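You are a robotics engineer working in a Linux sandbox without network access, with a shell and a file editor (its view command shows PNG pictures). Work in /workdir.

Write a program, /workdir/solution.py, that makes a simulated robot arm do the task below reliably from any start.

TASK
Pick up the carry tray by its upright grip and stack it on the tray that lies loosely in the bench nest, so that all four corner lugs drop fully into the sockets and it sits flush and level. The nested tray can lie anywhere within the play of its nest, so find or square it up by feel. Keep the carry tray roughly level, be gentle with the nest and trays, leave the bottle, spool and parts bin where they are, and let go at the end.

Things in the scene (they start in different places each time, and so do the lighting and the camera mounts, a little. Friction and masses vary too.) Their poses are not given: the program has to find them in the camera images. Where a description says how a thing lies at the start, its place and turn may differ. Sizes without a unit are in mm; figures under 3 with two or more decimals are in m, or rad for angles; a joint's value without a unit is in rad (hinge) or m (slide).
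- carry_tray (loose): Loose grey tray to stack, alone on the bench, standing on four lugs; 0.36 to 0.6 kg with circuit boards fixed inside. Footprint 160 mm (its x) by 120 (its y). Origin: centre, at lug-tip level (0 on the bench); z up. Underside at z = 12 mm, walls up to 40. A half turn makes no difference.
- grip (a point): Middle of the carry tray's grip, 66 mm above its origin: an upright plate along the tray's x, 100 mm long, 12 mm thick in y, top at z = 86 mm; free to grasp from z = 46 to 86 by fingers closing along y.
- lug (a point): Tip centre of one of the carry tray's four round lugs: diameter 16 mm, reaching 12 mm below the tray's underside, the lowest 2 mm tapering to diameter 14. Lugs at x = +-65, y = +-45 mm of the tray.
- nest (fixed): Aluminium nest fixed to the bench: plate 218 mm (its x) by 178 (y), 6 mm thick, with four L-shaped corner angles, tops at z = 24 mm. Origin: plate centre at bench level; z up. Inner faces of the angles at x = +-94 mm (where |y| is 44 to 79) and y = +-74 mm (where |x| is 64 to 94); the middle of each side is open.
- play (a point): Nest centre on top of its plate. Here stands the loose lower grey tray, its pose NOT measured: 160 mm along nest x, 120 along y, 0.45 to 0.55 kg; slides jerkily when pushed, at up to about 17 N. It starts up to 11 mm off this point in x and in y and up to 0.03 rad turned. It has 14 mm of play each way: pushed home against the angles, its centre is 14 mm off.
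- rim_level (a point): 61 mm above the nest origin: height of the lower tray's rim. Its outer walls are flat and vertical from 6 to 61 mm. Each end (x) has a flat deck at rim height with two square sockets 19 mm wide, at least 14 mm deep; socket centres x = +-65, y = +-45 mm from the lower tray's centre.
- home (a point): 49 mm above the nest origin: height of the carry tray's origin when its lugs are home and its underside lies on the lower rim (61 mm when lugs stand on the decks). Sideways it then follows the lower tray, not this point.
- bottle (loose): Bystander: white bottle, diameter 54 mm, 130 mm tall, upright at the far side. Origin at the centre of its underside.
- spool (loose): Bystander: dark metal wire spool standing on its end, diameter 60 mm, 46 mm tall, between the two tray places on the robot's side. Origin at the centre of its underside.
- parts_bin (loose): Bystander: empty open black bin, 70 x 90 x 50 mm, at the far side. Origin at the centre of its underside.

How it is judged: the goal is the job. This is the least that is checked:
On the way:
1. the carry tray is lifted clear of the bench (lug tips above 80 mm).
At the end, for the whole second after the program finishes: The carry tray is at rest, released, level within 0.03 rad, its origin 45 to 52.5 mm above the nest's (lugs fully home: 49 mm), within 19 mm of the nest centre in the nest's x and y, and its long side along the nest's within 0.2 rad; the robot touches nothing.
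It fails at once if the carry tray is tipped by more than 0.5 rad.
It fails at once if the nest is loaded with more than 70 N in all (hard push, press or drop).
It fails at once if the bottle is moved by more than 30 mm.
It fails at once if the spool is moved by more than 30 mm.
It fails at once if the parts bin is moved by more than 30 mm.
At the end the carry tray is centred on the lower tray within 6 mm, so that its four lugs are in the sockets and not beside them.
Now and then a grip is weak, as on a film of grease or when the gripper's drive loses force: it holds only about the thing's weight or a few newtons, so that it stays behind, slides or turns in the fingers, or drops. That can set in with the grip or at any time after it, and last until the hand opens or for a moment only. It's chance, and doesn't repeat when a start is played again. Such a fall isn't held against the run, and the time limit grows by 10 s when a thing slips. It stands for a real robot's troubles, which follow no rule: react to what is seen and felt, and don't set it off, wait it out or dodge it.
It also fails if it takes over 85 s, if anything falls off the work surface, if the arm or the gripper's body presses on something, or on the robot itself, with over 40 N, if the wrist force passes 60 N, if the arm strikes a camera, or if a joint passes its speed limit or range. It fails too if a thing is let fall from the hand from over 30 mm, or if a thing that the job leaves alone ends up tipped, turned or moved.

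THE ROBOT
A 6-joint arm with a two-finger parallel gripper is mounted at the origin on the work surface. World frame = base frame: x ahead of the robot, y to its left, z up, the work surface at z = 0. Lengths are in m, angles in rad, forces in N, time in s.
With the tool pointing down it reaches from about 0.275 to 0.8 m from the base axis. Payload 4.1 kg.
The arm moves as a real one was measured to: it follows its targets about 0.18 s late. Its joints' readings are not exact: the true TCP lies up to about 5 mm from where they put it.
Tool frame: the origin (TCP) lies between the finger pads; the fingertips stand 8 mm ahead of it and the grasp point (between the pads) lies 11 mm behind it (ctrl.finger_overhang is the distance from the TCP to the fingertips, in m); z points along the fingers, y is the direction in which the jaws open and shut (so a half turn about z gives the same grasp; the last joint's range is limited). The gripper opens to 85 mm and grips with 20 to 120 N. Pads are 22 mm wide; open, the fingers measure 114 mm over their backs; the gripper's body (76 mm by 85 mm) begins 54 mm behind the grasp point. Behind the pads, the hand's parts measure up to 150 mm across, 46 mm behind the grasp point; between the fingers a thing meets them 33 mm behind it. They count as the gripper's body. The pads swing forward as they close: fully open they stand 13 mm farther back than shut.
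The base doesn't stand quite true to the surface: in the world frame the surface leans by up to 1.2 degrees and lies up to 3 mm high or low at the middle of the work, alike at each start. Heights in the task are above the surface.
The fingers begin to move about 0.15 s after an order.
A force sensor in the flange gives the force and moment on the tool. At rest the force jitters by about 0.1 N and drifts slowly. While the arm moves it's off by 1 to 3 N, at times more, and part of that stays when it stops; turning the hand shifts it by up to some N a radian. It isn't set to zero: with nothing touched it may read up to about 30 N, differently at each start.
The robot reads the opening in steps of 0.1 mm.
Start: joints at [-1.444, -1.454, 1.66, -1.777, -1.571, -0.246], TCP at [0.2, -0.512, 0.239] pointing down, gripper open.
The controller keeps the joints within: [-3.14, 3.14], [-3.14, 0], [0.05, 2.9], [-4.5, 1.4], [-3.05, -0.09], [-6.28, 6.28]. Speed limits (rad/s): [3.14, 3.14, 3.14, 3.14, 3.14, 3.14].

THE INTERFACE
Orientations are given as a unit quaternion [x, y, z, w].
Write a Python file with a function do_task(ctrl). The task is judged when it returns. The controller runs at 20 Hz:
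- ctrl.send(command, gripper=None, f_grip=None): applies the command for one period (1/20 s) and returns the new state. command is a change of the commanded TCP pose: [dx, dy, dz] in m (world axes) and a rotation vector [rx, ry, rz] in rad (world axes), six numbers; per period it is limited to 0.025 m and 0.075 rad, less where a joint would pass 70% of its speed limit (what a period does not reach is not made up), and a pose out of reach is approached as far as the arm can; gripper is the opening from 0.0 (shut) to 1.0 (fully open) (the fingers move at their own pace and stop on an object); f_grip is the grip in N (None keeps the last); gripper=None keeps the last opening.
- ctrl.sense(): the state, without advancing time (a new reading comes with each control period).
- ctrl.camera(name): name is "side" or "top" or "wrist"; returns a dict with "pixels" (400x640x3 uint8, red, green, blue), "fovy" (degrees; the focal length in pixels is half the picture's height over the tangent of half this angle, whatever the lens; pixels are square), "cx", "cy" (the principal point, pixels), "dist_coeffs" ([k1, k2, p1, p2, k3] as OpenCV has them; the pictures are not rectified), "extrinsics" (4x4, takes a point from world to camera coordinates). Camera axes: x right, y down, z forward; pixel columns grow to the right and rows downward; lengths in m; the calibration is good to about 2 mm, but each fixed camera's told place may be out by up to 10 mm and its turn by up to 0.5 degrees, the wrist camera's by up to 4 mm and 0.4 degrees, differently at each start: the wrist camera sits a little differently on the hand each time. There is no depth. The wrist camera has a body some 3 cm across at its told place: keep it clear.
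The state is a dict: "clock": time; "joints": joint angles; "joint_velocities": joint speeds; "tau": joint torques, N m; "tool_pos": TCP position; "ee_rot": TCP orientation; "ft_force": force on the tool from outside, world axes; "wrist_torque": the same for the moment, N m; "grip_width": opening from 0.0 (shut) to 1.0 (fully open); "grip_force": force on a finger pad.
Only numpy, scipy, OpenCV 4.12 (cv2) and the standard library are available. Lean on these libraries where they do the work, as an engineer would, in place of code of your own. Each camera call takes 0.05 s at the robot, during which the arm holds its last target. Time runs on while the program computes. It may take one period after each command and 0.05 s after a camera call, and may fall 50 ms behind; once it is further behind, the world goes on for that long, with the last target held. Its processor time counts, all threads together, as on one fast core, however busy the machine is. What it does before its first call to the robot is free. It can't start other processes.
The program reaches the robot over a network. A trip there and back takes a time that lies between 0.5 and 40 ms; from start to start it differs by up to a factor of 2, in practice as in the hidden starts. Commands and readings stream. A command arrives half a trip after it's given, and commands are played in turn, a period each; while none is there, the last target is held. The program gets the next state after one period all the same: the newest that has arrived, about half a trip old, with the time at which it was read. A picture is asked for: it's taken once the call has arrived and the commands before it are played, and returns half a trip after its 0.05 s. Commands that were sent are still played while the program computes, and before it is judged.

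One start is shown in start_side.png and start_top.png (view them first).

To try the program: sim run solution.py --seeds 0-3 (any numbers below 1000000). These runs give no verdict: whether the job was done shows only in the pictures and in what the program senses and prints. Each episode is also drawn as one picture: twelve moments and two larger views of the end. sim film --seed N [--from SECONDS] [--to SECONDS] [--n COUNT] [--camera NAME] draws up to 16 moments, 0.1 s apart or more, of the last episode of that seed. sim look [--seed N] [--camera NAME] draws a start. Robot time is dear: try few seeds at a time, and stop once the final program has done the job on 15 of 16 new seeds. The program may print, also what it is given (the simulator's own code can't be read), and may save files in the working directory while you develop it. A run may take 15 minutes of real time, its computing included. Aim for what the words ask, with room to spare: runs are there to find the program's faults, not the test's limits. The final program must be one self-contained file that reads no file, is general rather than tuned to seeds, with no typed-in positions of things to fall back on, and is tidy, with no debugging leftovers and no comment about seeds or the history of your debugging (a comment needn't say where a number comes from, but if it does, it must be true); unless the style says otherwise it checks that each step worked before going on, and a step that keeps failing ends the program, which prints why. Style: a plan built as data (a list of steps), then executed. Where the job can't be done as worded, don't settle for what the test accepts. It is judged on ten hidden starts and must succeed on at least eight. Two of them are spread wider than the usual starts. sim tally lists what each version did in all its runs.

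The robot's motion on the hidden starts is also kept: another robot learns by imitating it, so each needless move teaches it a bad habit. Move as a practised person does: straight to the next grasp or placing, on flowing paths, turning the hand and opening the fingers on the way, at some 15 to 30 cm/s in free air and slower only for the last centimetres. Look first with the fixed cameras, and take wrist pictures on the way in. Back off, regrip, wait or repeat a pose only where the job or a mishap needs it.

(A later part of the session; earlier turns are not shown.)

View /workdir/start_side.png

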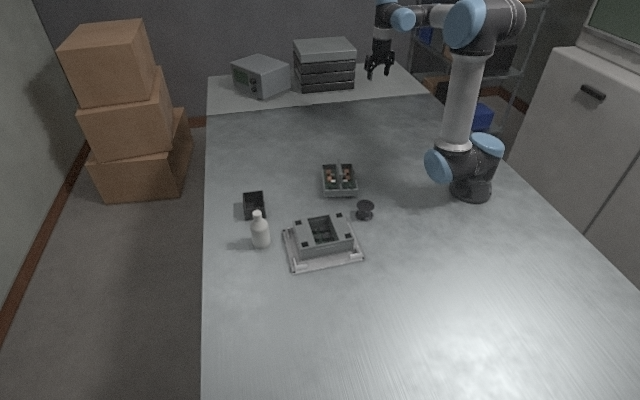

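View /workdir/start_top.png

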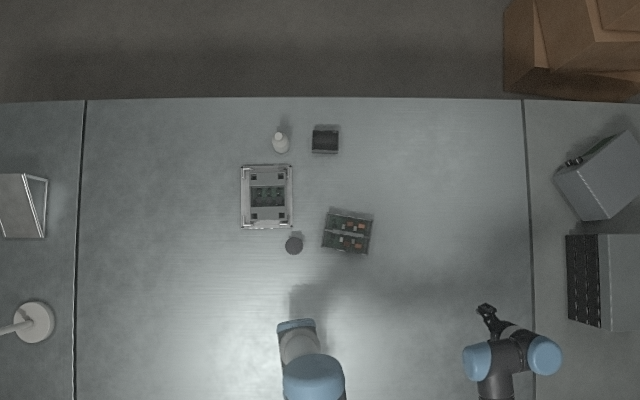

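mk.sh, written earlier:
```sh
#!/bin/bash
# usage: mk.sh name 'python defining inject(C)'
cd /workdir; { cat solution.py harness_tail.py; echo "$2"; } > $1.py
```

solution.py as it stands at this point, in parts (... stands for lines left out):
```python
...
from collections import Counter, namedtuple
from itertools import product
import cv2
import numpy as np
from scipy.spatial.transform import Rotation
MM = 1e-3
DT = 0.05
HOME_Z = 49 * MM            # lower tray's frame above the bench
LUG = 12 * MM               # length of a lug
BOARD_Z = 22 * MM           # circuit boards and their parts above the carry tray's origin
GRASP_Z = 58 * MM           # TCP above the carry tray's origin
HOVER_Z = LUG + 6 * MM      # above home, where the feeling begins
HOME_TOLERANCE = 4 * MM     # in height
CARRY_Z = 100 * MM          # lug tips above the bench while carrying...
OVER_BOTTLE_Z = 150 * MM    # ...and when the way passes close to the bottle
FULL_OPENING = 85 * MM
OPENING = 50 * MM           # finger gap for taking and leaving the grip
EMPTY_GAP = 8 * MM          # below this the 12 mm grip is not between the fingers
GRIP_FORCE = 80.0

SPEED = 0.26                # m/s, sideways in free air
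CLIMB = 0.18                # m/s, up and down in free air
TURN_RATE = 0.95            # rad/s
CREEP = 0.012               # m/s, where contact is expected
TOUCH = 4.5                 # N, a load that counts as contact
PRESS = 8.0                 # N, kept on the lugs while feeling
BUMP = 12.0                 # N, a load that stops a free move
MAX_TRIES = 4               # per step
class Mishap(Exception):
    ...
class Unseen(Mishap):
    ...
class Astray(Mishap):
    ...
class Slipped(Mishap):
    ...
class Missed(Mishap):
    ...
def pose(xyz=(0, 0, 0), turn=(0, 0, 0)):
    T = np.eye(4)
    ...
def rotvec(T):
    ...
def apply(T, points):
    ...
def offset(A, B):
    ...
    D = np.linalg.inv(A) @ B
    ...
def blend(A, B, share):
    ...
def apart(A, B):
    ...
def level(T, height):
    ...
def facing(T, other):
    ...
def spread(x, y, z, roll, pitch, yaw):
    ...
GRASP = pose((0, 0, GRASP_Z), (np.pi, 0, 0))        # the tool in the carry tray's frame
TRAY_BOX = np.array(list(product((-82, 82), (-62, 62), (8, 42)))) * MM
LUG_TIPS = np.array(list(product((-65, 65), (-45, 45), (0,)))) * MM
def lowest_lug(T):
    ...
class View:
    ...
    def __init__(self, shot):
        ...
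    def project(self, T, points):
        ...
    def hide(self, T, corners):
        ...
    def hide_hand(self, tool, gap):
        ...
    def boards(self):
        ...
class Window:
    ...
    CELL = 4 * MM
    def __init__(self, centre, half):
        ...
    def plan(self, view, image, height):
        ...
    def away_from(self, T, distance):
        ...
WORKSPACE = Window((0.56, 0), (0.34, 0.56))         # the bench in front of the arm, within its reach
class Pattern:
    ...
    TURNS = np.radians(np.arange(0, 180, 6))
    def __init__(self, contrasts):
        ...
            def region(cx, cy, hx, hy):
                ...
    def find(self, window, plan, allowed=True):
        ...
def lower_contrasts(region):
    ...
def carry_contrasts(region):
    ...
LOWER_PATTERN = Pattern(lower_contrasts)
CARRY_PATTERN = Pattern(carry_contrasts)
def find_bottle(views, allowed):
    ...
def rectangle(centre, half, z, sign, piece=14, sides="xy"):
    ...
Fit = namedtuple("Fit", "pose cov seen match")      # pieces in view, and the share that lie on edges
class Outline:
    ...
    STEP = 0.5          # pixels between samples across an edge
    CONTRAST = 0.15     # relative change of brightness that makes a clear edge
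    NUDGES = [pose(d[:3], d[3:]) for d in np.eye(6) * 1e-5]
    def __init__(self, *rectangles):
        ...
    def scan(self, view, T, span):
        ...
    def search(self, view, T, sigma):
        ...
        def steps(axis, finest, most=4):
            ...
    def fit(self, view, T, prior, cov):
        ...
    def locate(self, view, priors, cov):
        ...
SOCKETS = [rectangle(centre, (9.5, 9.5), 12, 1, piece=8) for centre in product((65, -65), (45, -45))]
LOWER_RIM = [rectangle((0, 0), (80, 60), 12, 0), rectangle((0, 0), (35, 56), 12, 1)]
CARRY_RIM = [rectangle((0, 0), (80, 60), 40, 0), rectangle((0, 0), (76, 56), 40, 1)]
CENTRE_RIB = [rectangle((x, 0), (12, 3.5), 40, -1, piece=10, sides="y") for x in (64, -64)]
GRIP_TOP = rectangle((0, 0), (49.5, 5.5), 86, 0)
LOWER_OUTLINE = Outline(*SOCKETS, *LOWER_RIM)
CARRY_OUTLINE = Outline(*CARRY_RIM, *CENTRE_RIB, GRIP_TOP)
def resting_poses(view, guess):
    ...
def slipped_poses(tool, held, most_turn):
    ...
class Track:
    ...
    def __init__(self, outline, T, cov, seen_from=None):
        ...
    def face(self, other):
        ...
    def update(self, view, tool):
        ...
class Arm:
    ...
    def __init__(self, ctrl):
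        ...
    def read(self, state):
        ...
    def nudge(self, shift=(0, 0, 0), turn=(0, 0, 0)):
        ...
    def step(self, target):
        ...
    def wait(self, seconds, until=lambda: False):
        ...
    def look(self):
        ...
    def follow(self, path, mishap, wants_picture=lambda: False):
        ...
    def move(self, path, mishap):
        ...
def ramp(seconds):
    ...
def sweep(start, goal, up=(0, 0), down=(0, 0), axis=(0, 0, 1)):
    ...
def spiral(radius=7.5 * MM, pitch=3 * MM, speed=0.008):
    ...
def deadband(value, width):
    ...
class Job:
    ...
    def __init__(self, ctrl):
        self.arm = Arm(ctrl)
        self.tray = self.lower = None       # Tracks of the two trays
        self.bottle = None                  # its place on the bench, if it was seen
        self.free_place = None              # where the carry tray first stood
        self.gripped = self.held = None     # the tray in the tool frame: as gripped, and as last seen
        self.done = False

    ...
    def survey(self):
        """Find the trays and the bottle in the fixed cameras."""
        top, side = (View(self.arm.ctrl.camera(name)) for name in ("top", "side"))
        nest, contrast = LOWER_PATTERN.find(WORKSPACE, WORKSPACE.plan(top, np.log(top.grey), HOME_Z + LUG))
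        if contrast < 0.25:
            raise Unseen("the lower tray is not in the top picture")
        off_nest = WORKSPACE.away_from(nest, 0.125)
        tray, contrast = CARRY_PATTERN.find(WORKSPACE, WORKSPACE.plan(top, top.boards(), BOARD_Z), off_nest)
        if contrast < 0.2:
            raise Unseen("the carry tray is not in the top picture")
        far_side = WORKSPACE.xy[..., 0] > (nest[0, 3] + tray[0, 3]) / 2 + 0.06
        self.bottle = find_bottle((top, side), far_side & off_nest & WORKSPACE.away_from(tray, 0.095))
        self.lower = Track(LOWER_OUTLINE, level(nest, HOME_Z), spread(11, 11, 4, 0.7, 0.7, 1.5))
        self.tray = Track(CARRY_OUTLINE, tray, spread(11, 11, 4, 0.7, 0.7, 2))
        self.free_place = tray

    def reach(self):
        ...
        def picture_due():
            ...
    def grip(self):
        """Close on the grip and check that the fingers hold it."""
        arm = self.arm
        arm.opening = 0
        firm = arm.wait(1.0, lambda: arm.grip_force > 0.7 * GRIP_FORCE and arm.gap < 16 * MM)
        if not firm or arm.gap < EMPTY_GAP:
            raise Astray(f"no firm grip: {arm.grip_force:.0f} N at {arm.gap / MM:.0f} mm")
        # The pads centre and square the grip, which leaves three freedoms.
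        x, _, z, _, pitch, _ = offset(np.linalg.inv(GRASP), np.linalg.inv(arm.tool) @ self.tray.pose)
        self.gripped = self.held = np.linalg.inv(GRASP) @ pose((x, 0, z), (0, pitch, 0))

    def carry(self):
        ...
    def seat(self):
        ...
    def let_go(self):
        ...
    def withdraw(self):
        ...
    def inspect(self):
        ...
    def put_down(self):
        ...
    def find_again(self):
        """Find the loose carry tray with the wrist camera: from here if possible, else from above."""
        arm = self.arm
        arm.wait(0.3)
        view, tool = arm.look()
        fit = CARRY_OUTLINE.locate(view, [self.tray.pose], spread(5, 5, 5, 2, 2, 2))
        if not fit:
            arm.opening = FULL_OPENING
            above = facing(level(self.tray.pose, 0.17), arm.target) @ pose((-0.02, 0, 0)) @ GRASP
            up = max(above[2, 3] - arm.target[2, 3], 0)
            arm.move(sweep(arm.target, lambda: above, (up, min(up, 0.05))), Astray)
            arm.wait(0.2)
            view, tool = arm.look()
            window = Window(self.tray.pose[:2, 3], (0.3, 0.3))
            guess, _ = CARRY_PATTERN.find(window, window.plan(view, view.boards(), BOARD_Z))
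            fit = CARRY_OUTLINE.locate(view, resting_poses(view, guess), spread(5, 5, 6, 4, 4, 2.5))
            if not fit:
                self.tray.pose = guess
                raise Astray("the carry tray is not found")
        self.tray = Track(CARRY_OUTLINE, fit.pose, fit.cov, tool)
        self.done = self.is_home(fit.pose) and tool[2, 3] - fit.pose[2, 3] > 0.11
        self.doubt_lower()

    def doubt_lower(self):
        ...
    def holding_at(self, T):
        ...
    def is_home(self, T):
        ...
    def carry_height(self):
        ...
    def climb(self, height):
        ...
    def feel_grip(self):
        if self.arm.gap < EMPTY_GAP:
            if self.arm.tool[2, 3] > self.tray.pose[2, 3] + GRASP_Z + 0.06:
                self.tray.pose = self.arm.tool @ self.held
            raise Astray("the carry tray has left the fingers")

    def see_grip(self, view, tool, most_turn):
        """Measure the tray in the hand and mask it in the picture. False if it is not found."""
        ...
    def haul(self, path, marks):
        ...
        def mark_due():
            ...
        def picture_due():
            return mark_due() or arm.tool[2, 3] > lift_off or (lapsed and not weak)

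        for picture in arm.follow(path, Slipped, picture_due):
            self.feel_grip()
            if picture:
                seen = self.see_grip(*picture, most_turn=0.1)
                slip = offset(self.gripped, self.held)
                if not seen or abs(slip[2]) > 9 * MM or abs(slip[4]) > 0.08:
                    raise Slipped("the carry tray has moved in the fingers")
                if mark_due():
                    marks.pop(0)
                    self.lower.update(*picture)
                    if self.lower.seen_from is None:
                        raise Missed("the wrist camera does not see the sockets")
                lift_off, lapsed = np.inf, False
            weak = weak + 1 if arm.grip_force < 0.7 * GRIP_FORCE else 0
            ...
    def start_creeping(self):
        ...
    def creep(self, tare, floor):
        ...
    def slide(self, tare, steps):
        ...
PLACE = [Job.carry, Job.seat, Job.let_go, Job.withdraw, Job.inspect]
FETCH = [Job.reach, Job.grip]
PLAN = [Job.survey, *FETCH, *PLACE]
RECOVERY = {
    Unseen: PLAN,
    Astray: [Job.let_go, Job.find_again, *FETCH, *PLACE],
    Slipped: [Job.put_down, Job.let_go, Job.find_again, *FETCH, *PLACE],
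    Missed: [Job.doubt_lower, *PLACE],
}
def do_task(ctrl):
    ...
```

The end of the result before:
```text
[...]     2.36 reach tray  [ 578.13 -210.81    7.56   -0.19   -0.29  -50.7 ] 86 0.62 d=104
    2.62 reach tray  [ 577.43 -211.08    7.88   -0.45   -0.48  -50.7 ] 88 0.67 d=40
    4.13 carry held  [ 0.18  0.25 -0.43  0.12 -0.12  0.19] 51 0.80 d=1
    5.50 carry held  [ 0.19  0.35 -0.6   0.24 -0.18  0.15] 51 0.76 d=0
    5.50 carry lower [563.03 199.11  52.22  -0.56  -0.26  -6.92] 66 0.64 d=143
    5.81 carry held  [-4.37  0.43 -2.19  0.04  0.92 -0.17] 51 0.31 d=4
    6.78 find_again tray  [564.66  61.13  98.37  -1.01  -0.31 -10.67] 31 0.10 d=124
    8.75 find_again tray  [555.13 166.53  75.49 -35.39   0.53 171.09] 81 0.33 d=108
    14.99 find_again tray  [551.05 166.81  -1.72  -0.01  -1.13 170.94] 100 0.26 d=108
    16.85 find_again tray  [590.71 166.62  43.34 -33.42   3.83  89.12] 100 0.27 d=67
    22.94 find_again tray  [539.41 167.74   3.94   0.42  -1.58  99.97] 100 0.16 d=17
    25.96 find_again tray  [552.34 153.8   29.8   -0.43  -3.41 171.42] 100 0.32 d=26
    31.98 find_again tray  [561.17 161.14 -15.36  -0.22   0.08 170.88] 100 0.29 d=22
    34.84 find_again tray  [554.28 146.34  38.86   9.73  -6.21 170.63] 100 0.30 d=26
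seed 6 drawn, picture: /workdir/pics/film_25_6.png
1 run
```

```bash
cd /workdir; cp data/r4567.pkl data/drop1.pk; cat > v3.py <<'E'
import pickle,sys
from solution import *
d=pickle.load(open(sys.argv[1],'rb'));L=[]
for i,(p,n,r,s) in enumerate(d['pics']):
    if p in('find_again','put_down','end'):
        v=View(r);im=cv2.resize(np.uint8(np.clip((v.rgb[...,::-1]-10)*1.4,0,255)),None,fx=1.4,fy=1.4)
        F=[f for f in d['fits'] if f[0]==i]
        if F:
            T=max(F,key=lambda f:f[4][3])[4][0]
            for q in v.project(T,CARRY_OUTLINE.mid): cv2.circle(im,np.int32(q*1.4+.7),1,(0,255,0),-1)
        L.append(im)
L=(L+L)[:4];cv2.imwrite('m.png',np.vstack([np.hstack(L[:2]),np.hstack(L[2:])]))
E
python3 v3.py data/drop1.pk
```

View /workdir/m.png

View /workdir/pics/film_25_6.png

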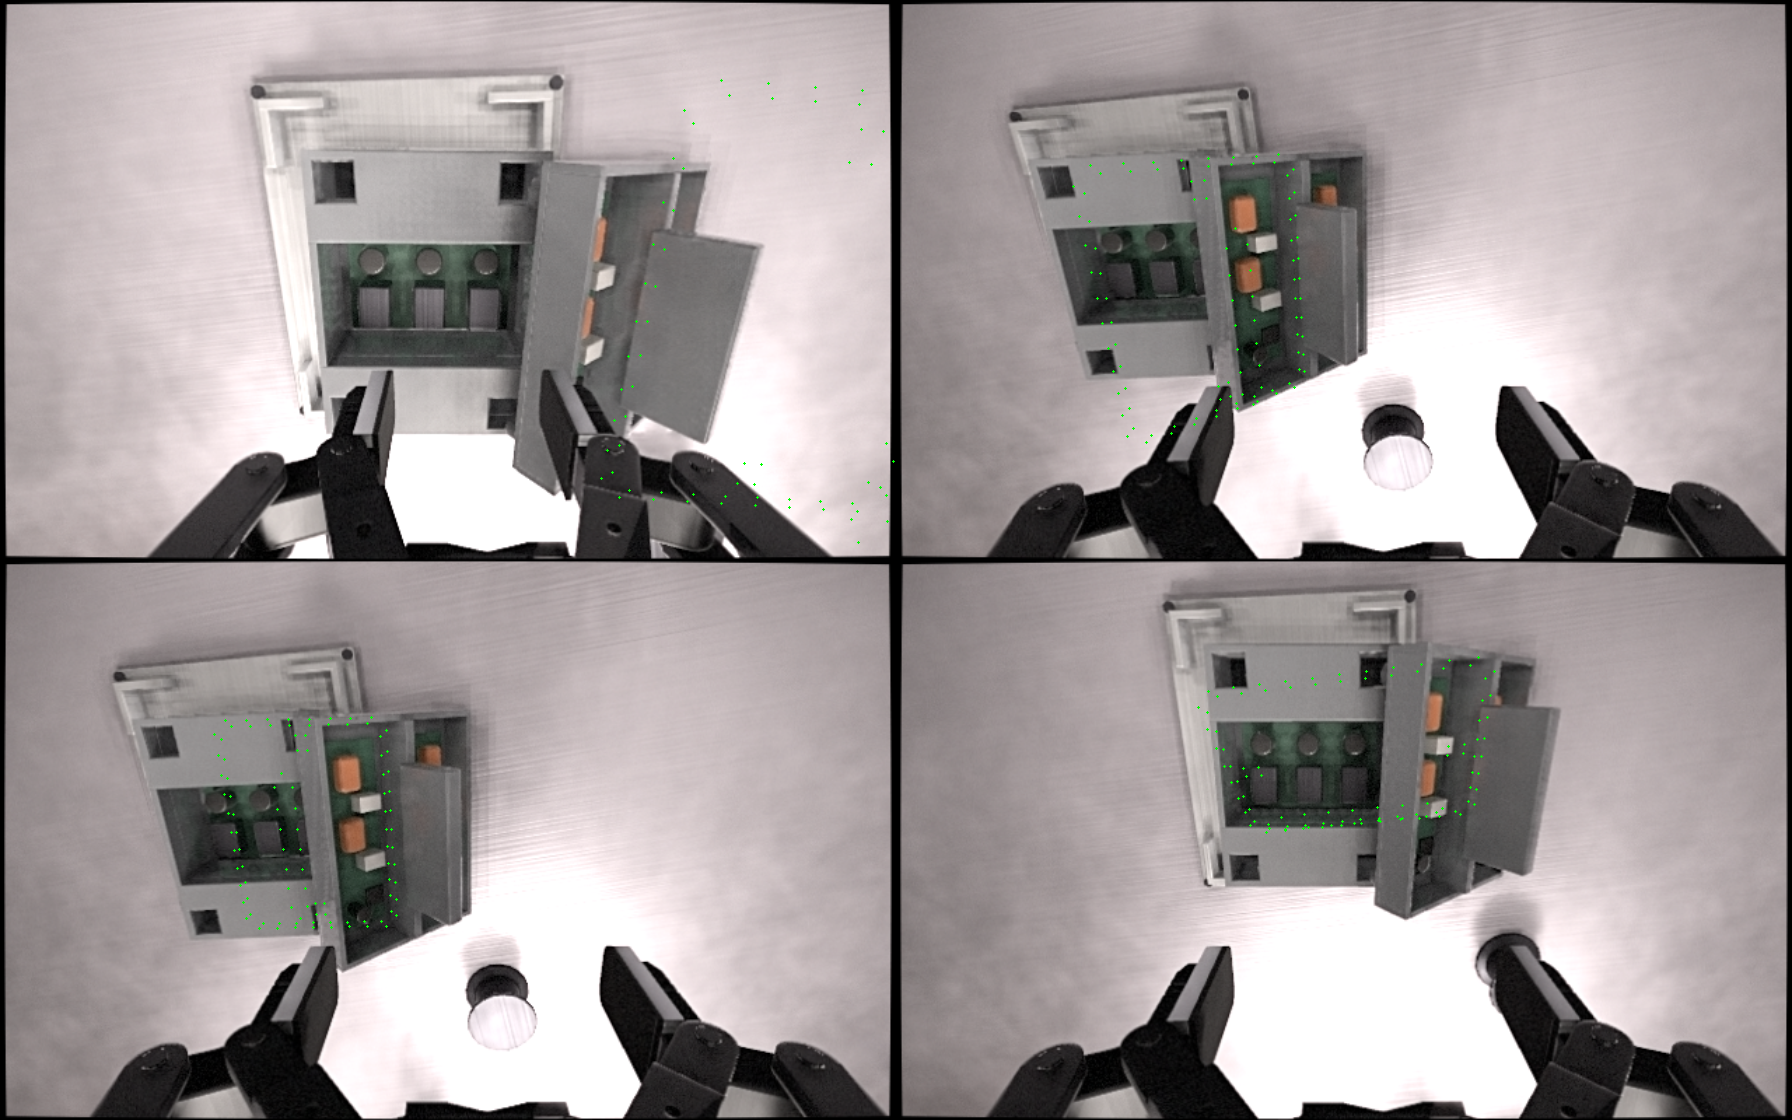

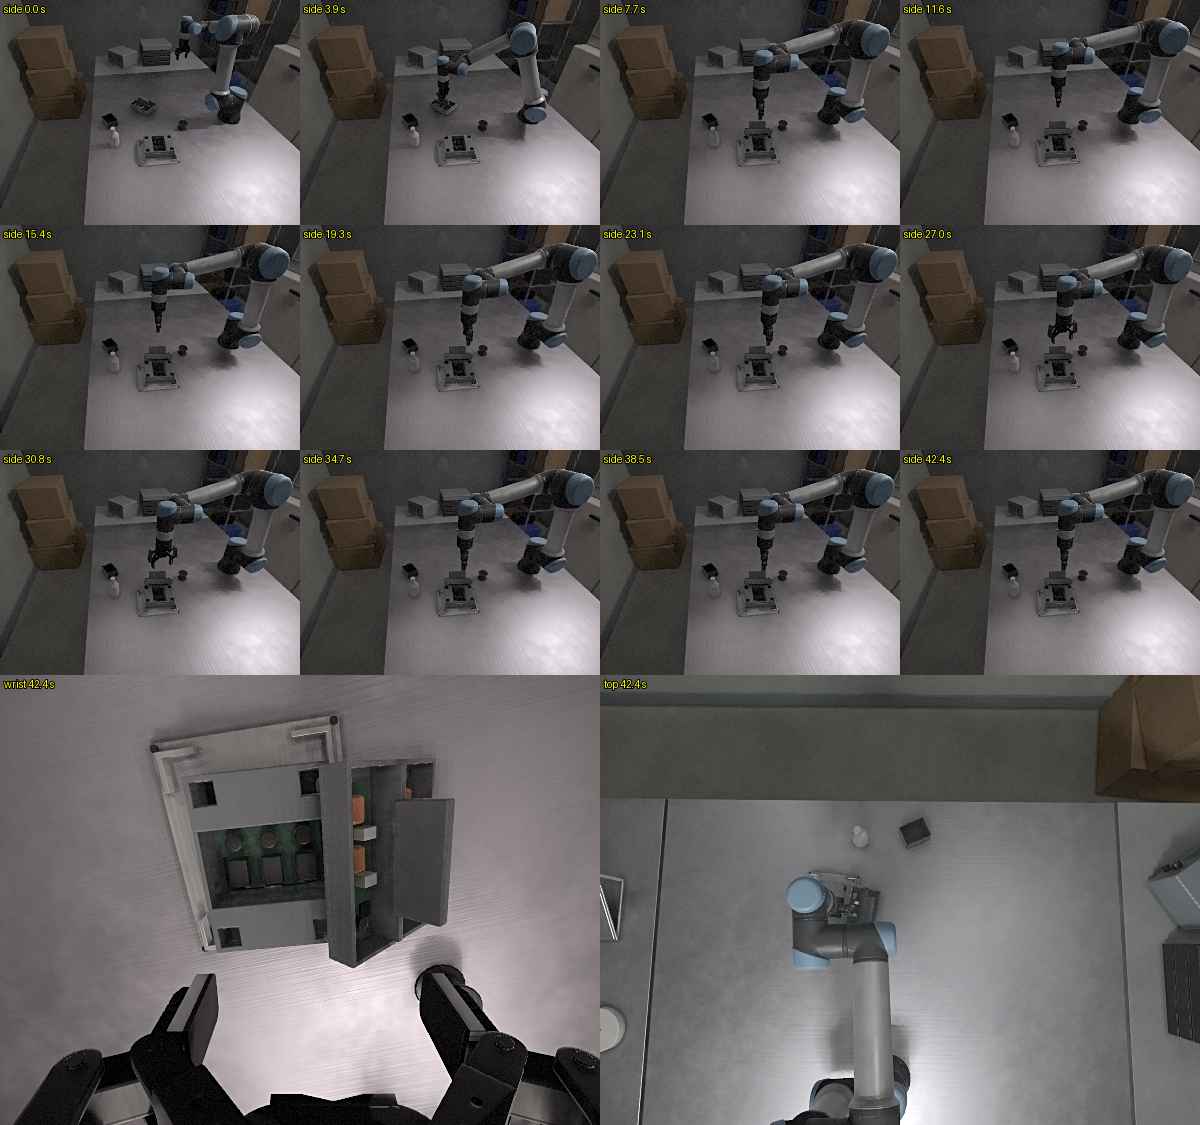

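```bash
cd /workdir; python3 - <<'E'
s=open('solution.py').read()
def rep(a,b):
    global s
    assert s.count(a)==1,(a,s.count(a));s=s.replace(a,b)
rep('''            if self.arm.tool[2, 3] > self.tray.pose[2, 3] + GRASP_Z + 0.06:
                self.tray.pose = self.arm.tool @ self.held
            raise Astray("the carry tray has left the fingers")
''','''            raise Astray("the carry tray has left the fingers")
        if self.arm.grip_force > FIRM:
            self.last_place = self.arm.tool @ self.held
''')
rep("self.free_place = tray\n","self.free_place = self.last_place = tray\n")
rep("        self.gripped = self.held = None ","        self.last_place = None              # where it was last seen or firmly held\n        self.gripped = self.held = None ")
rep("GRIP_FORCE = 80.0\n","GRIP_FORCE = 80.0           # N\nFIRM = 0.7 * GRIP_FORCE\n")
s=s.replace("arm.grip_force > 0.7 * GRIP_FORCE","arm.grip_force > FIRM").replace("arm.grip_force < 0.7 * GRIP_FORCE","arm.grip_force < FIRM")
rep("facing(level(self.tray.pose, 0.17), arm.target)","facing(level(self.last_place, 0.18), arm.target)")
open('solution.py','w').write(s)
E
I=$(cat inj.py)
k=0; for spec in "0 .215" "1 .135" "2 .10" "5 .19"; do set -- $spec; k=$((k+1))
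./mk.sh fc "$I
def resting_poses(*a): raise SystemError
VERBOSE=0
def inject(C): loosen(C,lambda J:dist(J)<$2,4,15)"
sim run fc.py --seeds $1 > o.txt; grep -E "ran|inject|carry:|put_down:|data/" o.txt; cp $(grep -o 'data/r[0-9]*.pkl' o.txt) data/drop$((k+1)).pk; done
cat > v4.py <<'E'
import pickle,glob
from solution import *
L=[]
for f in sorted(glob.glob('data/drop*.pk'))[1:]:
    d=pickle.load(open(f,'rb'));L.append(cv2.resize([p for p in d['pics'] if p[0]=='find_again'][-1][2]['pixels'][...,::-1],None,fx=1.3,fy=1.3))
cv2.imwrite('m.png',np.vstack([np.hstack(L[:2]),np.hstack(L[2:4])]))
E
python3 v4.py
```

View /workdir/m.png

```text
seed 0: ran (10.5 s, 0.39 s of it while the program computed)
    inject at 5.45
    carry: the carry tray has moved in the fingers
    put_down: the carry tray has left the fingers
    data/r5359.pkl reach@0.5 grip@3.1 carry@3.6 put_down@6.0 let_go@6.2 find_again@6.5
    inject at 6.4917
seed 2: ran (10.68 s, 0.22 s of it while the program computed)
    inject at 5.9667
    carry: the carry tray has left the fingers
    data/r8695.pkl reach@0.5 grip@3.3 carry@3.8 let_go@6.6 find_again@7.0
seed 5: ran (11.62 s, 0.23 s of it while the program computed)
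    inject at 6.7583
    carry: the carry tray has left the fingers
    data/r2131.pkl reach@0.5 grip@4.3 carry@4.7 let_go@7.3 find_again@7.7
cp: missing destination file operand after 'data/drop3.pk'
Try 'cp --help' for more information.
Traceback (most recent call last):
  File "/workdir/v4.py", line 6, in <module>
    cv2.imwrite('m.png',np.vstack([np.hstack(L[:2]),np.hstack(L[2:4])]))
                        ~~~~~~~~~^^^^^^^^^^^^^^^^^^^^^^^^^^^^^^^^^^^^^^
ValueError: all the input array dimensions except for the concatenation axis must match exactly, but along dimension 1, the array at index 0 has size 1664 and the array at index 1 has size 832
```

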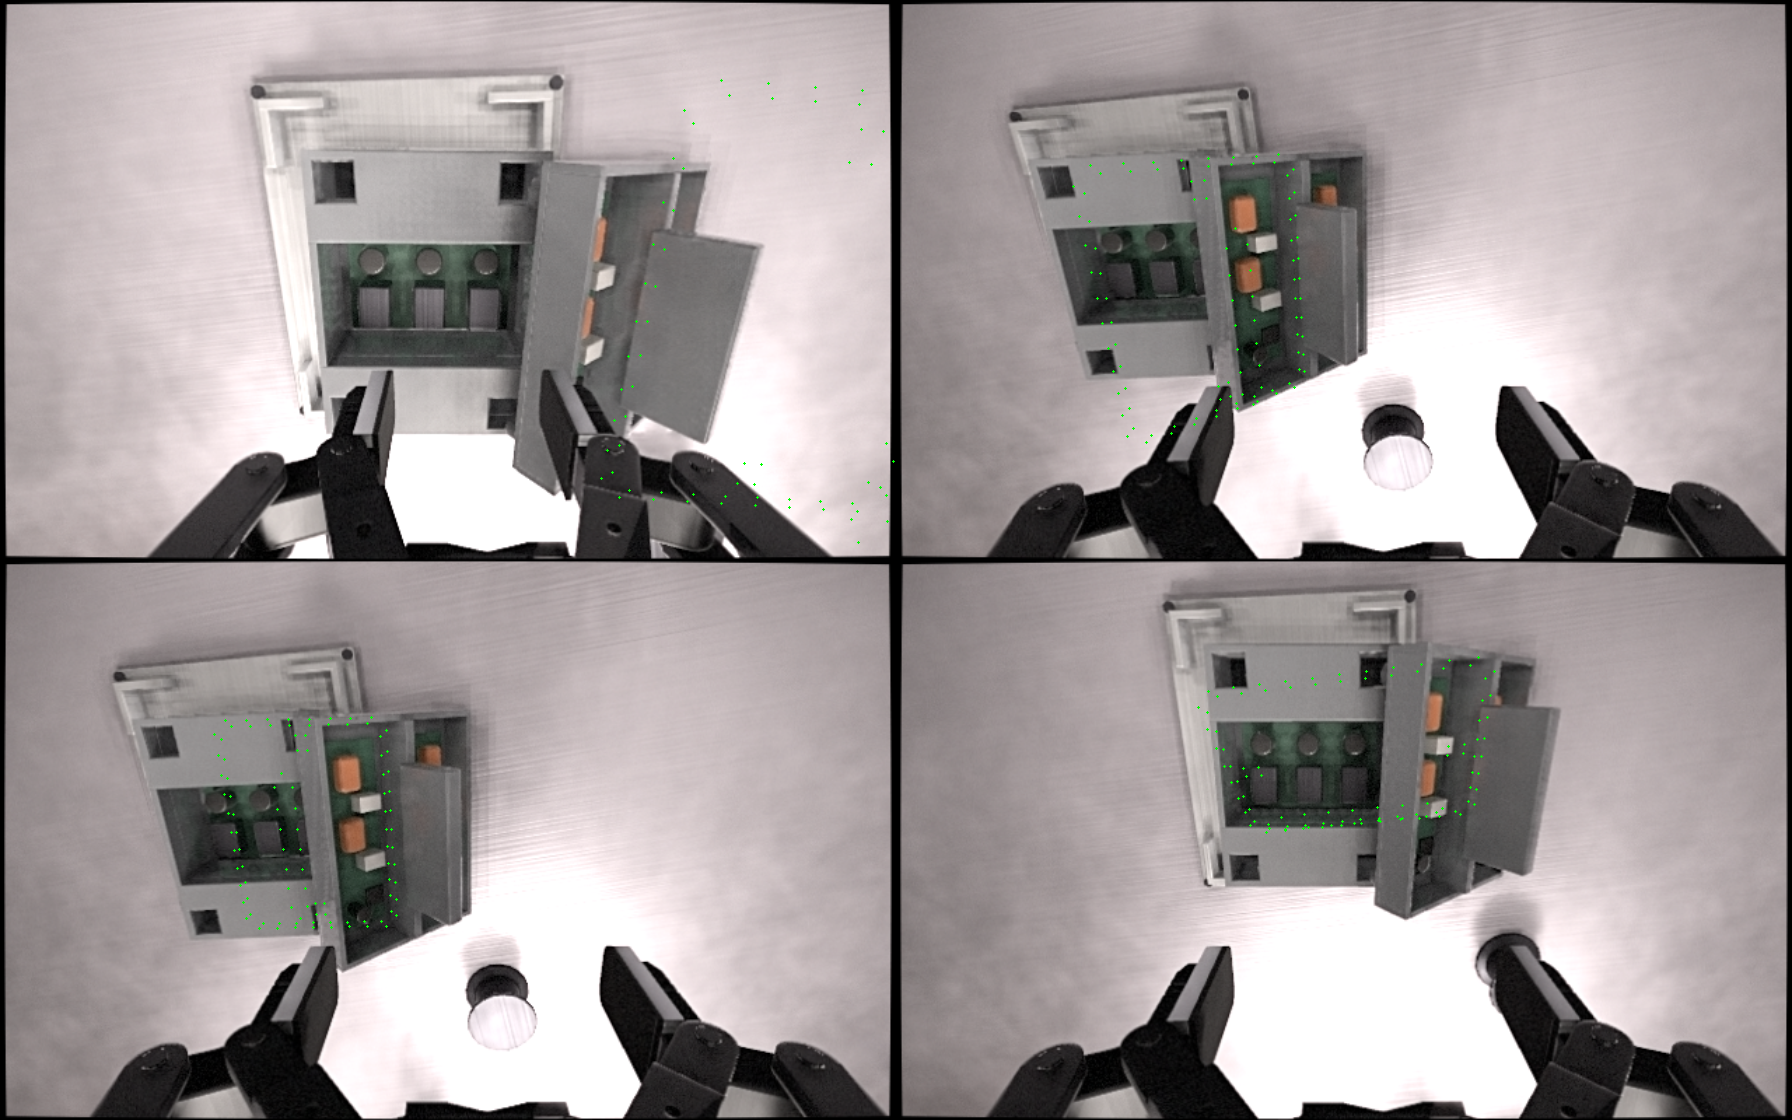

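```bash
cd /workdir; sim tally | tail -20; sed -i 's/\[1:\]:/:/' v4.py; python3 v4.py
```

View /workdir/m.png

```text
version 1, grab.py: 1 runs, on seeds 0; peak wrist force 0 N, highest fall 0 mm, largest shift of a thing to be left alone 0 mm
version 2, grab.py: 11 runs, on seeds 1-11; peak wrist force 0 N, highest fall 0 mm, largest shift of a thing to be left alone 0 mm
version 3, ex1.py: 2 runs, on seeds 0-1; peak wrist force 21 N, highest fall 0 mm, largest shift of a thing to be left alone 0 mm
version 4, dev.py: 4 runs, on seeds 0-3; peak wrist force 9 N, highest fall 0 mm, largest shift of a thing to be left alone 0 mm
version 5, dev.py: 4 runs, on seeds 4-7; peak wrist force 17 N, highest fall 0 mm, largest shift of a thing to be left alone 0 mm
version 6, fa.py: 1 runs, on seeds 8; peak wrist force 9 N, highest fall 0 mm, largest shift of a thing to be left alone 5 mm
version 7, fb.py: 1 runs, on seeds 4; peak wrist force 7 N, highest fall 84 mm, largest shift of a thing to be left alone 0 mm
version 8, fc.py: 1 runs, on seeds 6; peak wrist force 6 N, highest fall 24 mm, largest shift of a thing to be left alone 1 mm
version 9, fc.py: 1 runs, on seeds 0; peak wrist force 5 N, highest fall 56 mm, largest shift of a thing to be left alone 0 mm
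version 10, fc.py: 1 runs, on seeds 1; peak wrist force 61 N, highest fall 22 mm, largest shift of a thing to be left alone 19 mm
version 11, fc.py: 1 runs, on seeds 2; peak wrist force 6 N, highest fall 27 mm, largest shift of a thing to be left alone 4 mm
version 12, fc.py: 1 runs, on seeds 5; peak wrist force 6 N, highest fall 35 mm, largest shift of a thing to be left alone 10 mm
The program as it stands hasn't run.
```

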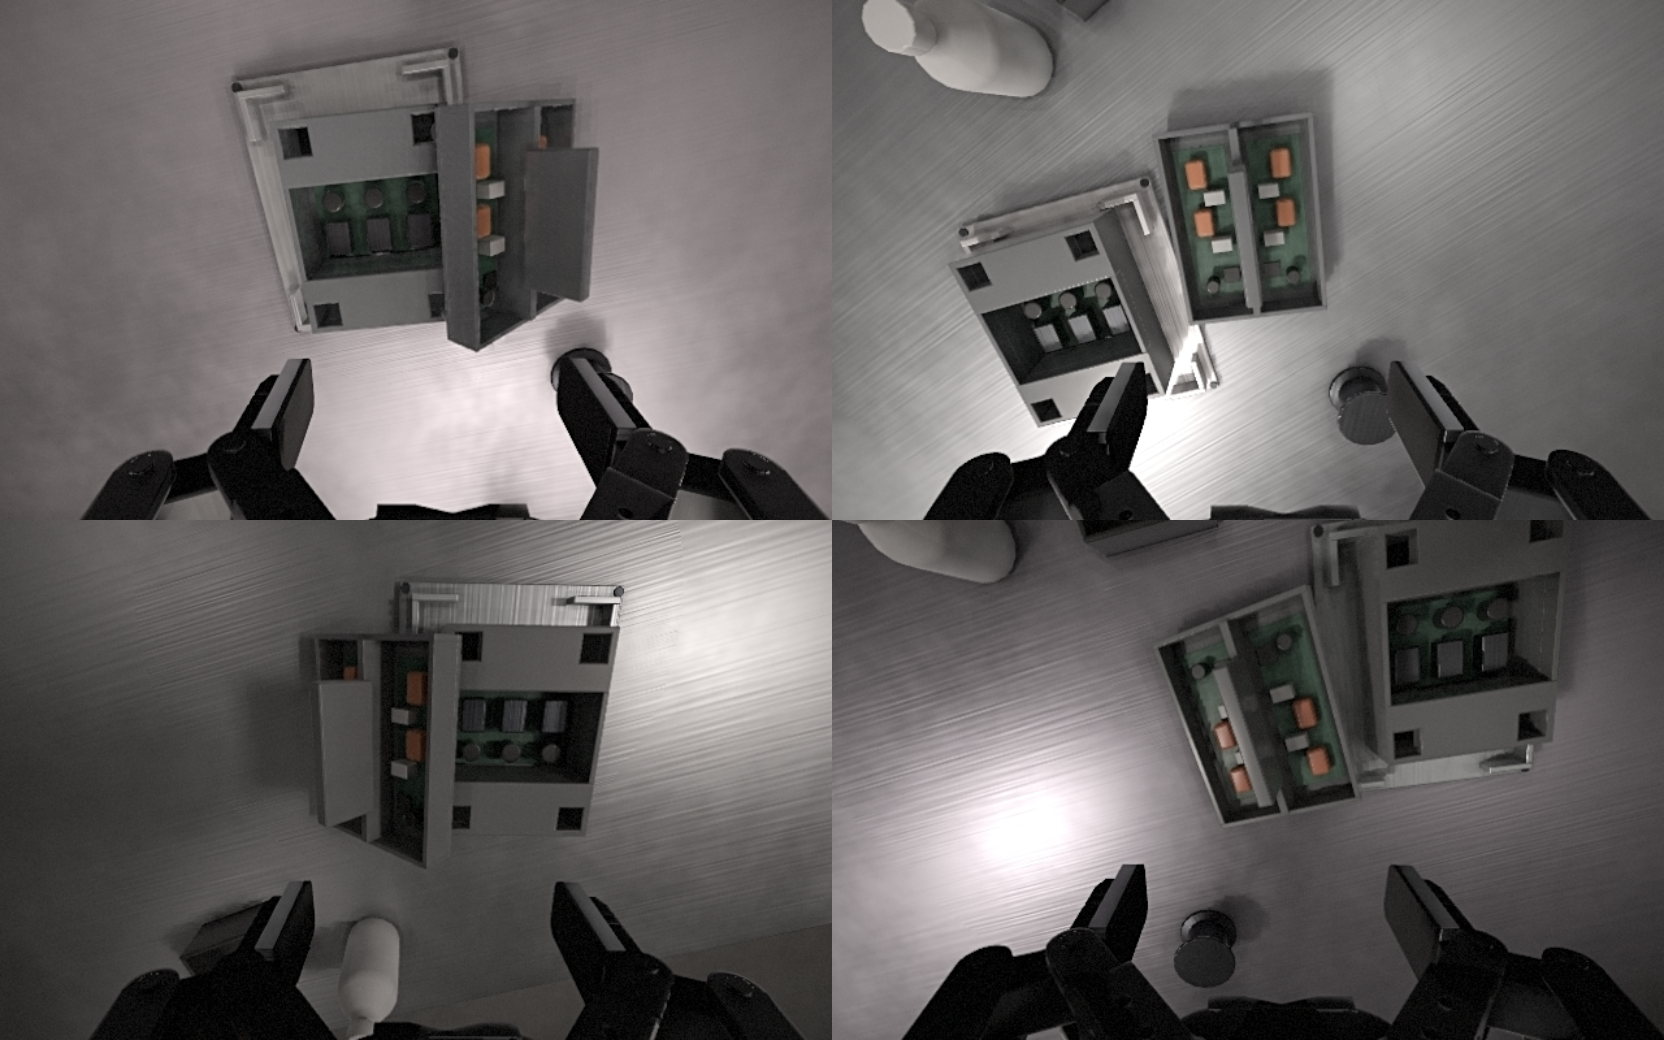

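```bash
cd /workdir; ./mk.sh fm "
GRIP_FORCE=30.;FIRM=21.
def inject(C):
    def let_go(self):
        a=self.arm;f0=a.wrench[2]-8;o=[]
        for i in range(50):
            a.nudge((0,0,-.00025));o.append(a.wrench[2]-f0)
            if o[-1]>42:break
        print(np.round(o[::2]));self.see_grip(*a.look(),most_turn=.1);raise SystemError
    PLAN[PLAN.index(Job.let_go)]=let_go
"; sim run fm.py --seeds 9-10 | grep -v "File\|^      \|Traceback"
```

```bash
cd /workdir; cat > t8.py <<'E'
import pickle,glob,time
from solution import *
from scipy.optimize import differential_evolution
np.set_printoptions(precision=2,suppress=True,linewidth=200)
PARTS=np.array(list(product((45,5.5),(34,-34),(30,))))*MM
def orange(view):
    red,green,blue=cv2.split(cv2.GaussianBlur(view.rgb,None,1))
    ratio=red/green
    mask=np.uint8((ratio/np.median(ratio[::8,::8])>1.3)*view.free)
    n,_,stats,cent=cv2.connectedComponentsWithStats(mask)
    return cent[1:][(stats[1:,4]>30)&(stats[1:,4]<1200)]
def fallen(view,last,seed):
    blobs=orange(view)
    eye=view.camera[:3,3];ray=np.linalg.solve(view.matrix[:,:3],np.r_[blobs.mean(0),1])
    anchor=eye+ray*(.05-eye[2])/ray[2]
    log=cv2.GaussianBlur(np.log(view.grey),None,1.0)
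    grad=np.dstack([cv2.Sobel(log,-1,*d)*view.free for d in((1,0),(0,1))])/8
    O=CARRY_OUTLINE;pts=np.r_[O.points[:,2],O.points[:,6],PARTS,PARTS*(-1,1,1)];n=len(O.mid)
    base=Rotation.from_matrix(level(last,0)[:3,:3])
    def frames(p):
        R=(base*Rotation.from_euler('ZXY',p[3:].T)).as_matrix()
        t=np.c_[anchor[0]+p[0],anchor[1]+p[1],p[2]-(R[:,2]@LUG_TIPS.T).min(1)]
        return R,t
    def cost(p):
        R,t=frames(p)
        q=apply(view.matrix,pts@R.transpose(0,2,1)+t[:,None]);uv=np.float32(q[...,:2]/q[...,2:])
        a,b=uv[:,:n],uv[:,n:2*n];d=b-a;nrm=d[...,::-1]*np.float32((1,-1))/np.linalg.norm(d,axis=2,keepdims=True)
        g=cv2.remap(grad,a,None,cv2.INTER_LINEAR)+cv2.remap(grad,b,None,cv2.INTER_LINEAR)
        s=-(g*nrm).sum(2)*SG
        e=np.tanh(np.where(O.sign==0,abs(s),np.maximum(s*O.sign,0))/.15).mean(1)
        dist=np.linalg.norm(uv[:,2*n:,None]-blobs,axis=3).reshape(len(R),2,4,-1).min(2)
        return np.maximum(dist-4,0).mean(2).min(1)/40-e
    r=differential_evolution(cost,[(-.08,.08),(-.08,.08),(0,.065),(-.7,.7),(-1,1),(-.7,.7)],popsize=POP,maxiter=IT,vectorized=True,updating='deferred',polish=False,rng=seed,tol=0.003,strategy=ST,recombination=.95,mutation=(.3,.8))
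    R,t=frames(r.x[:,None]);T=np.eye(4);T[:3,:3]=R[0];T[:3,3]=t[0]
    return T,r.fun,r.nit,len(blobs)
SG=-1
import sys
POP,IT,ST=int(sys.argv[1]),int(sys.argv[2]),sys.argv[3];SG=int(sys.argv[4])
L=[]
for f in sorted(glob.glob('data/drop*.pk')):
    d=pickle.load(open(f,'rb'))
    P=[p for p in d['pics'] if p[0]=='find_again']
    for p,n,r,s in ([P[1],P[3]] if len(P)>3 else P[-1:]):
        v=View(r);tool=v.camera@d['mount'];v.hide_hand(tool,s['grip_width']*.085)
        last=P[1][2];last=np.linalg.inv(last['extrinsics'])@d['mount']
        best=None
        for seed in range(5):
            t=time.process_time();T,c,nit,nb=fallen(v,last,seed);t=time.process_time()-t
            fit=CARRY_OUTLINE.locate(v,[T],spread(4,4,6,4,4,2))
            print(f[5:],nb,round(c,2),nit,round(t,2),T[:3,3]*1e3,Rotation.from_matrix(T[:3,:3]).as_euler('ZXY'),(fit.pose[:3,3]*1e3,round(fit.match,2)) if fit else None)
            if best is None or c<best[0]: best=(c,fit.pose if fit else T)
        im=cv2.resize(np.uint8(np.clip((v.rgb[...,::-1]-10)*1.5,0,255)),None,fx=1.5,fy=1.5)
        for q in v.project(best[1],np.r_[CARRY_OUTLINE.mid,PARTS,PARTS*(-1,1,1)]): cv2.circle(im,np.int32(q*1.5+.75),1,(0,255,0),-1)
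        L.append(im[50:470,200:800])
L=(L*2)[:6];cv2.imwrite('m.png',np.vstack([np.hstack(L[:3]),np.hstack(L[3:])]))
E
OMP_NUM_THREADS=1 OPENBLAS_NUM_THREADS=1 python3 t8.py 25 250 rand1bin -1
```

View /workdir/m.png

```text
seed 9: ran (12.77 s, 0.34 s of it while the program computed)
  peaks (forces smoothed over 0.04 s; joint_speed as a share of its limit): {'wrist_N': 43.48, 'joint_speed': 0.2}
  printed:
    [ 8.  9.  9. 12. 15. 18. 21. 24. 27. 32. 35. 40. 43.]
    SystemError
    
    data/r4033.pkl reach@0.5 grip@4.5 carry@5.0 seat@8.0 let_go@9.8
    seat: lateral before contact 1.0, max lateral 2.1, max z 7.4, first contact 0.3 mm above the end bottle [0.84 0.08] 0.1
    3.73 reach tray  [579.14 220.69  -1.37  -0.66  -0.06  11.52] 100 0.69 d=94
    3.99 reach tray  [578.35 220.29  -1.35  -0.73  -0.1   11.63] 94 0.69 d=32
    5.51 carry held  [-1.2  -0.14  1.06  0.09  0.4   0.01] 51 0.78 d=1
    7.22 carry held  [-1.19 -0.33  1.   -0.46  0.4  -0.05] 51 0.77 d=1
    7.22 carry lower [ 667.51 -245.33   55.18   -0.33   -0.39    9.16] 59 0.54 d=135
    7.49 carry held  [-1.17 -0.32  0.95 -0.46  0.37 -0.05] 51 0.77 d=1
    7.49 carry lower [ 668.02 -245.51   55.18   -0.29   -0.41    9.16] 37 0.61 d=71
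    7.80 carry held  [-1.37 -0.43  1.1  -0.45  0.6   0.09] 51 0.68 d=1
    7.80 carry lower [ 668.02 -245.51   55.18   -0.29   -0.41    9.16] 0 0.00 d=11
    9.72 seat held  [-2.07 -0.4   1.2   0.03  1.13  0.04] 51 0.65 d=1
    11.10 let_go tray  [ 668.45 -246.6    55.22   -0.2    -0.02    9.14] 51 0.71 d=1
seed 10: ran (10.73 s, 0.26 s of it while the program computed)
  peaks (forces smoothed over 0.04 s; joint_speed as a share of its limit): {'wrist_N': 48.42, 'joint_speed': 0.17}
  printed:
    [ 7.  8.  9. 15. 20. 24. 26. 33. 38. 41. 46.]
    SystemError
    
    data/r8078.pkl reach@0.5 grip@2.8 carry@3.2 seat@6.0 let_go@8.0
    seat: lateral before contact 0.5, max lateral 1.7, max z 8.0, first contact 0.3 mm above the end bottle [0.81 0.11] 0.1
    1.96 reach tray  [ 502.35 -281.65    3.51   -0.13   -0.61  -41.98] 100 0.67 d=105
    2.23 reach tray  [ 501.58 -281.95    3.93   -0.4    -0.66  -41.93] 90 0.67 d=40
    3.73 carry held  [-0.23  3.98 -0.    0.11  0.33  0.14] 51 0.75 d=4
    5.30 carry held  [-0.3   3.99  0.08  0.07  0.48  0.17] 51 0.76 d=4
    5.30 carry lower [650.86 141.99  47.11  -0.15  -0.3  -14.06] 62 0.75 d=136
    5.56 carry held  [-0.55  3.97  0.25  0.07  0.72  0.18] 51 0.74 d=4
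    5.56 carry lower [650.33 141.41  47.21  -0.11  -0.22 -13.93] 43 0.74 d=69
    5.88 carry held  [-0.43  3.97  0.02  0.06  0.53  0.17] 51 0.77 d=4
    5.88 carry lower [650.33 141.41  47.21  -0.11  -0.22 -13.93] 0 0.00 d=12
    7.94 seat held  [-0.81  3.81 -0.19  0.04  0.71  0.17] 51 0.82 d=4
    9.06 let_go tray  [650.88 141.41  46.59   0.09  -0.1  -13.88] 51 0.80 d=4
seed 9 drawn, picture: /workdir/pics/film_31_9.png
seed 10 drawn, picture: /workdir/pics/film_31_10.png
2 run
```

```text
drop1.pk 3 -0.49 140 0.47 [555.21 119.12  51.32] [-0.13  0.86 -0.04] (array([547.33, 124.2 ,  42.88]), np.float64(0.55))
drop1.pk 3 -0.49 171 0.58 [554.99 119.1   51.41] [-0.14  0.86 -0.03] (array([547.32, 124.2 ,  42.85]), np.float64(0.55))
drop1.pk 3 -0.49 136 0.43 [554.83 119.12  50.65] [-0.14  0.86 -0.03] (array([547.35, 124.19,  42.63]), np.float64(0.56))
drop1.pk 3 -0.51 220 0.77 [544.36 121.32  32.21] [-0.16  0.79  0.  ] None
drop1.pk 3 -0.49 131 0.46 [555.06 119.06  51.32] [-0.13  0.86 -0.04] (array([547.33, 124.2 ,  42.78]), np.float64(0.55))
drop1.pk 2 -0.37 164 0.6 [558.48 151.73  40.45] [-0.15 -0.13 -0.27] None
drop1.pk 2 -0.37 223 0.82 [558.22 151.81  39.78] [-0.15 -0.13 -0.27] None
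drop1.pk 2 -0.41 177 0.72 [544.18  82.47  75.37] [-0.33 -0.63 -0.35] None
drop1.pk 2 -0.37 156 0.61 [558.34 151.94  39.66] [-0.14 -0.13 -0.27] None
drop1.pk 2 -0.37 194 0.77 [558.33 151.95  40.01] [-0.14 -0.13 -0.27] None
drop2.pk 4 -0.54 137 0.57 [600.   -20.8   16.71] [-0.48 -0.   -0.26] (array([591.67, -16.41,   2.45]), np.float64(0.75))
drop2.pk 4 -0.53 119 0.46 [599.66 -22.16  17.65] [-0.46 -0.02 -0.26] (array([591.63, -16.49,   2.48]), np.float64(0.76))
drop2.pk 4 -0.54 149 0.42 [600.04 -20.86  16.52] [-0.48 -0.   -0.26] (array([591.63, -16.48,   2.47]), np.float64(0.76))
drop2.pk 4 -0.53 124 0.36 [599.61 -22.08  17.45] [-0.47 -0.02 -0.26] (array([591.63, -16.48,   2.47]), np.float64(0.76))
drop2.pk 4 -0.53 122 0.43 [600.14 -20.91  17.09] [-0.48  0.   -0.26] (array([591.7 , -16.35,   2.44]), np.float64(0.75))
drop4.pk 3 -0.47 129 0.49 [631.91 147.47  33.95] [ 2.87 -0.73  0.03] (array([632.38, 147.95,  33.73]), np.float64(0.64))
drop4.pk 3 -0.47 143 0.52 [631.88 147.52  34.05] [ 2.87 -0.73  0.03] (array([632.38, 147.96,  33.73]), np.float64(0.64))
drop4.pk 3 -0.47 143 0.56 [631.77 147.54  33.9 ] [ 2.87 -0.73  0.03] (array([632.38, 147.95,  33.73]), np.float64(0.64))
drop4.pk 3 -0.47 143 0.55 [631.85 147.66  34.21] [ 2.87 -0.73  0.03] (array([632.38, 147.95,  33.73]), np.float64(0.64))
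drop4.pk 3 -0.47 145 0.53 [631.76 147.49  33.84] [ 2.86 -0.73  0.02] (array([632.38, 147.95,  33.73]), np.float64(0.64))
drop5.pk 4 -0.6 166 0.6 [ 622.95 -131.52   27.95] [ 0.03 -0.67 -0.  ] (array([ 619.34, -133.6 ,   34.54]), np.float64(0.51))
drop5.pk 4 -0.6 169 0.6 [ 622.95 -131.21   27.66] [ 0.03 -0.66  0.  ] (array([ 619.38, -133.59,   34.29]), np.float64(0.5))
drop5.pk 4 -0.6 185 0.75 [ 622.98 -131.14   27.6 ] [ 0.03 -0.66 -0.  ] None
drop5.pk 4 -0.6 172 0.7 [ 622.88 -132.86   28.83] [ 0.03 -0.69 -0.  ] None
drop5.pk 4 -0.6 162 0.67 [ 622.82 -130.99   27.48] [ 0.03 -0.66 -0.  ] None
```

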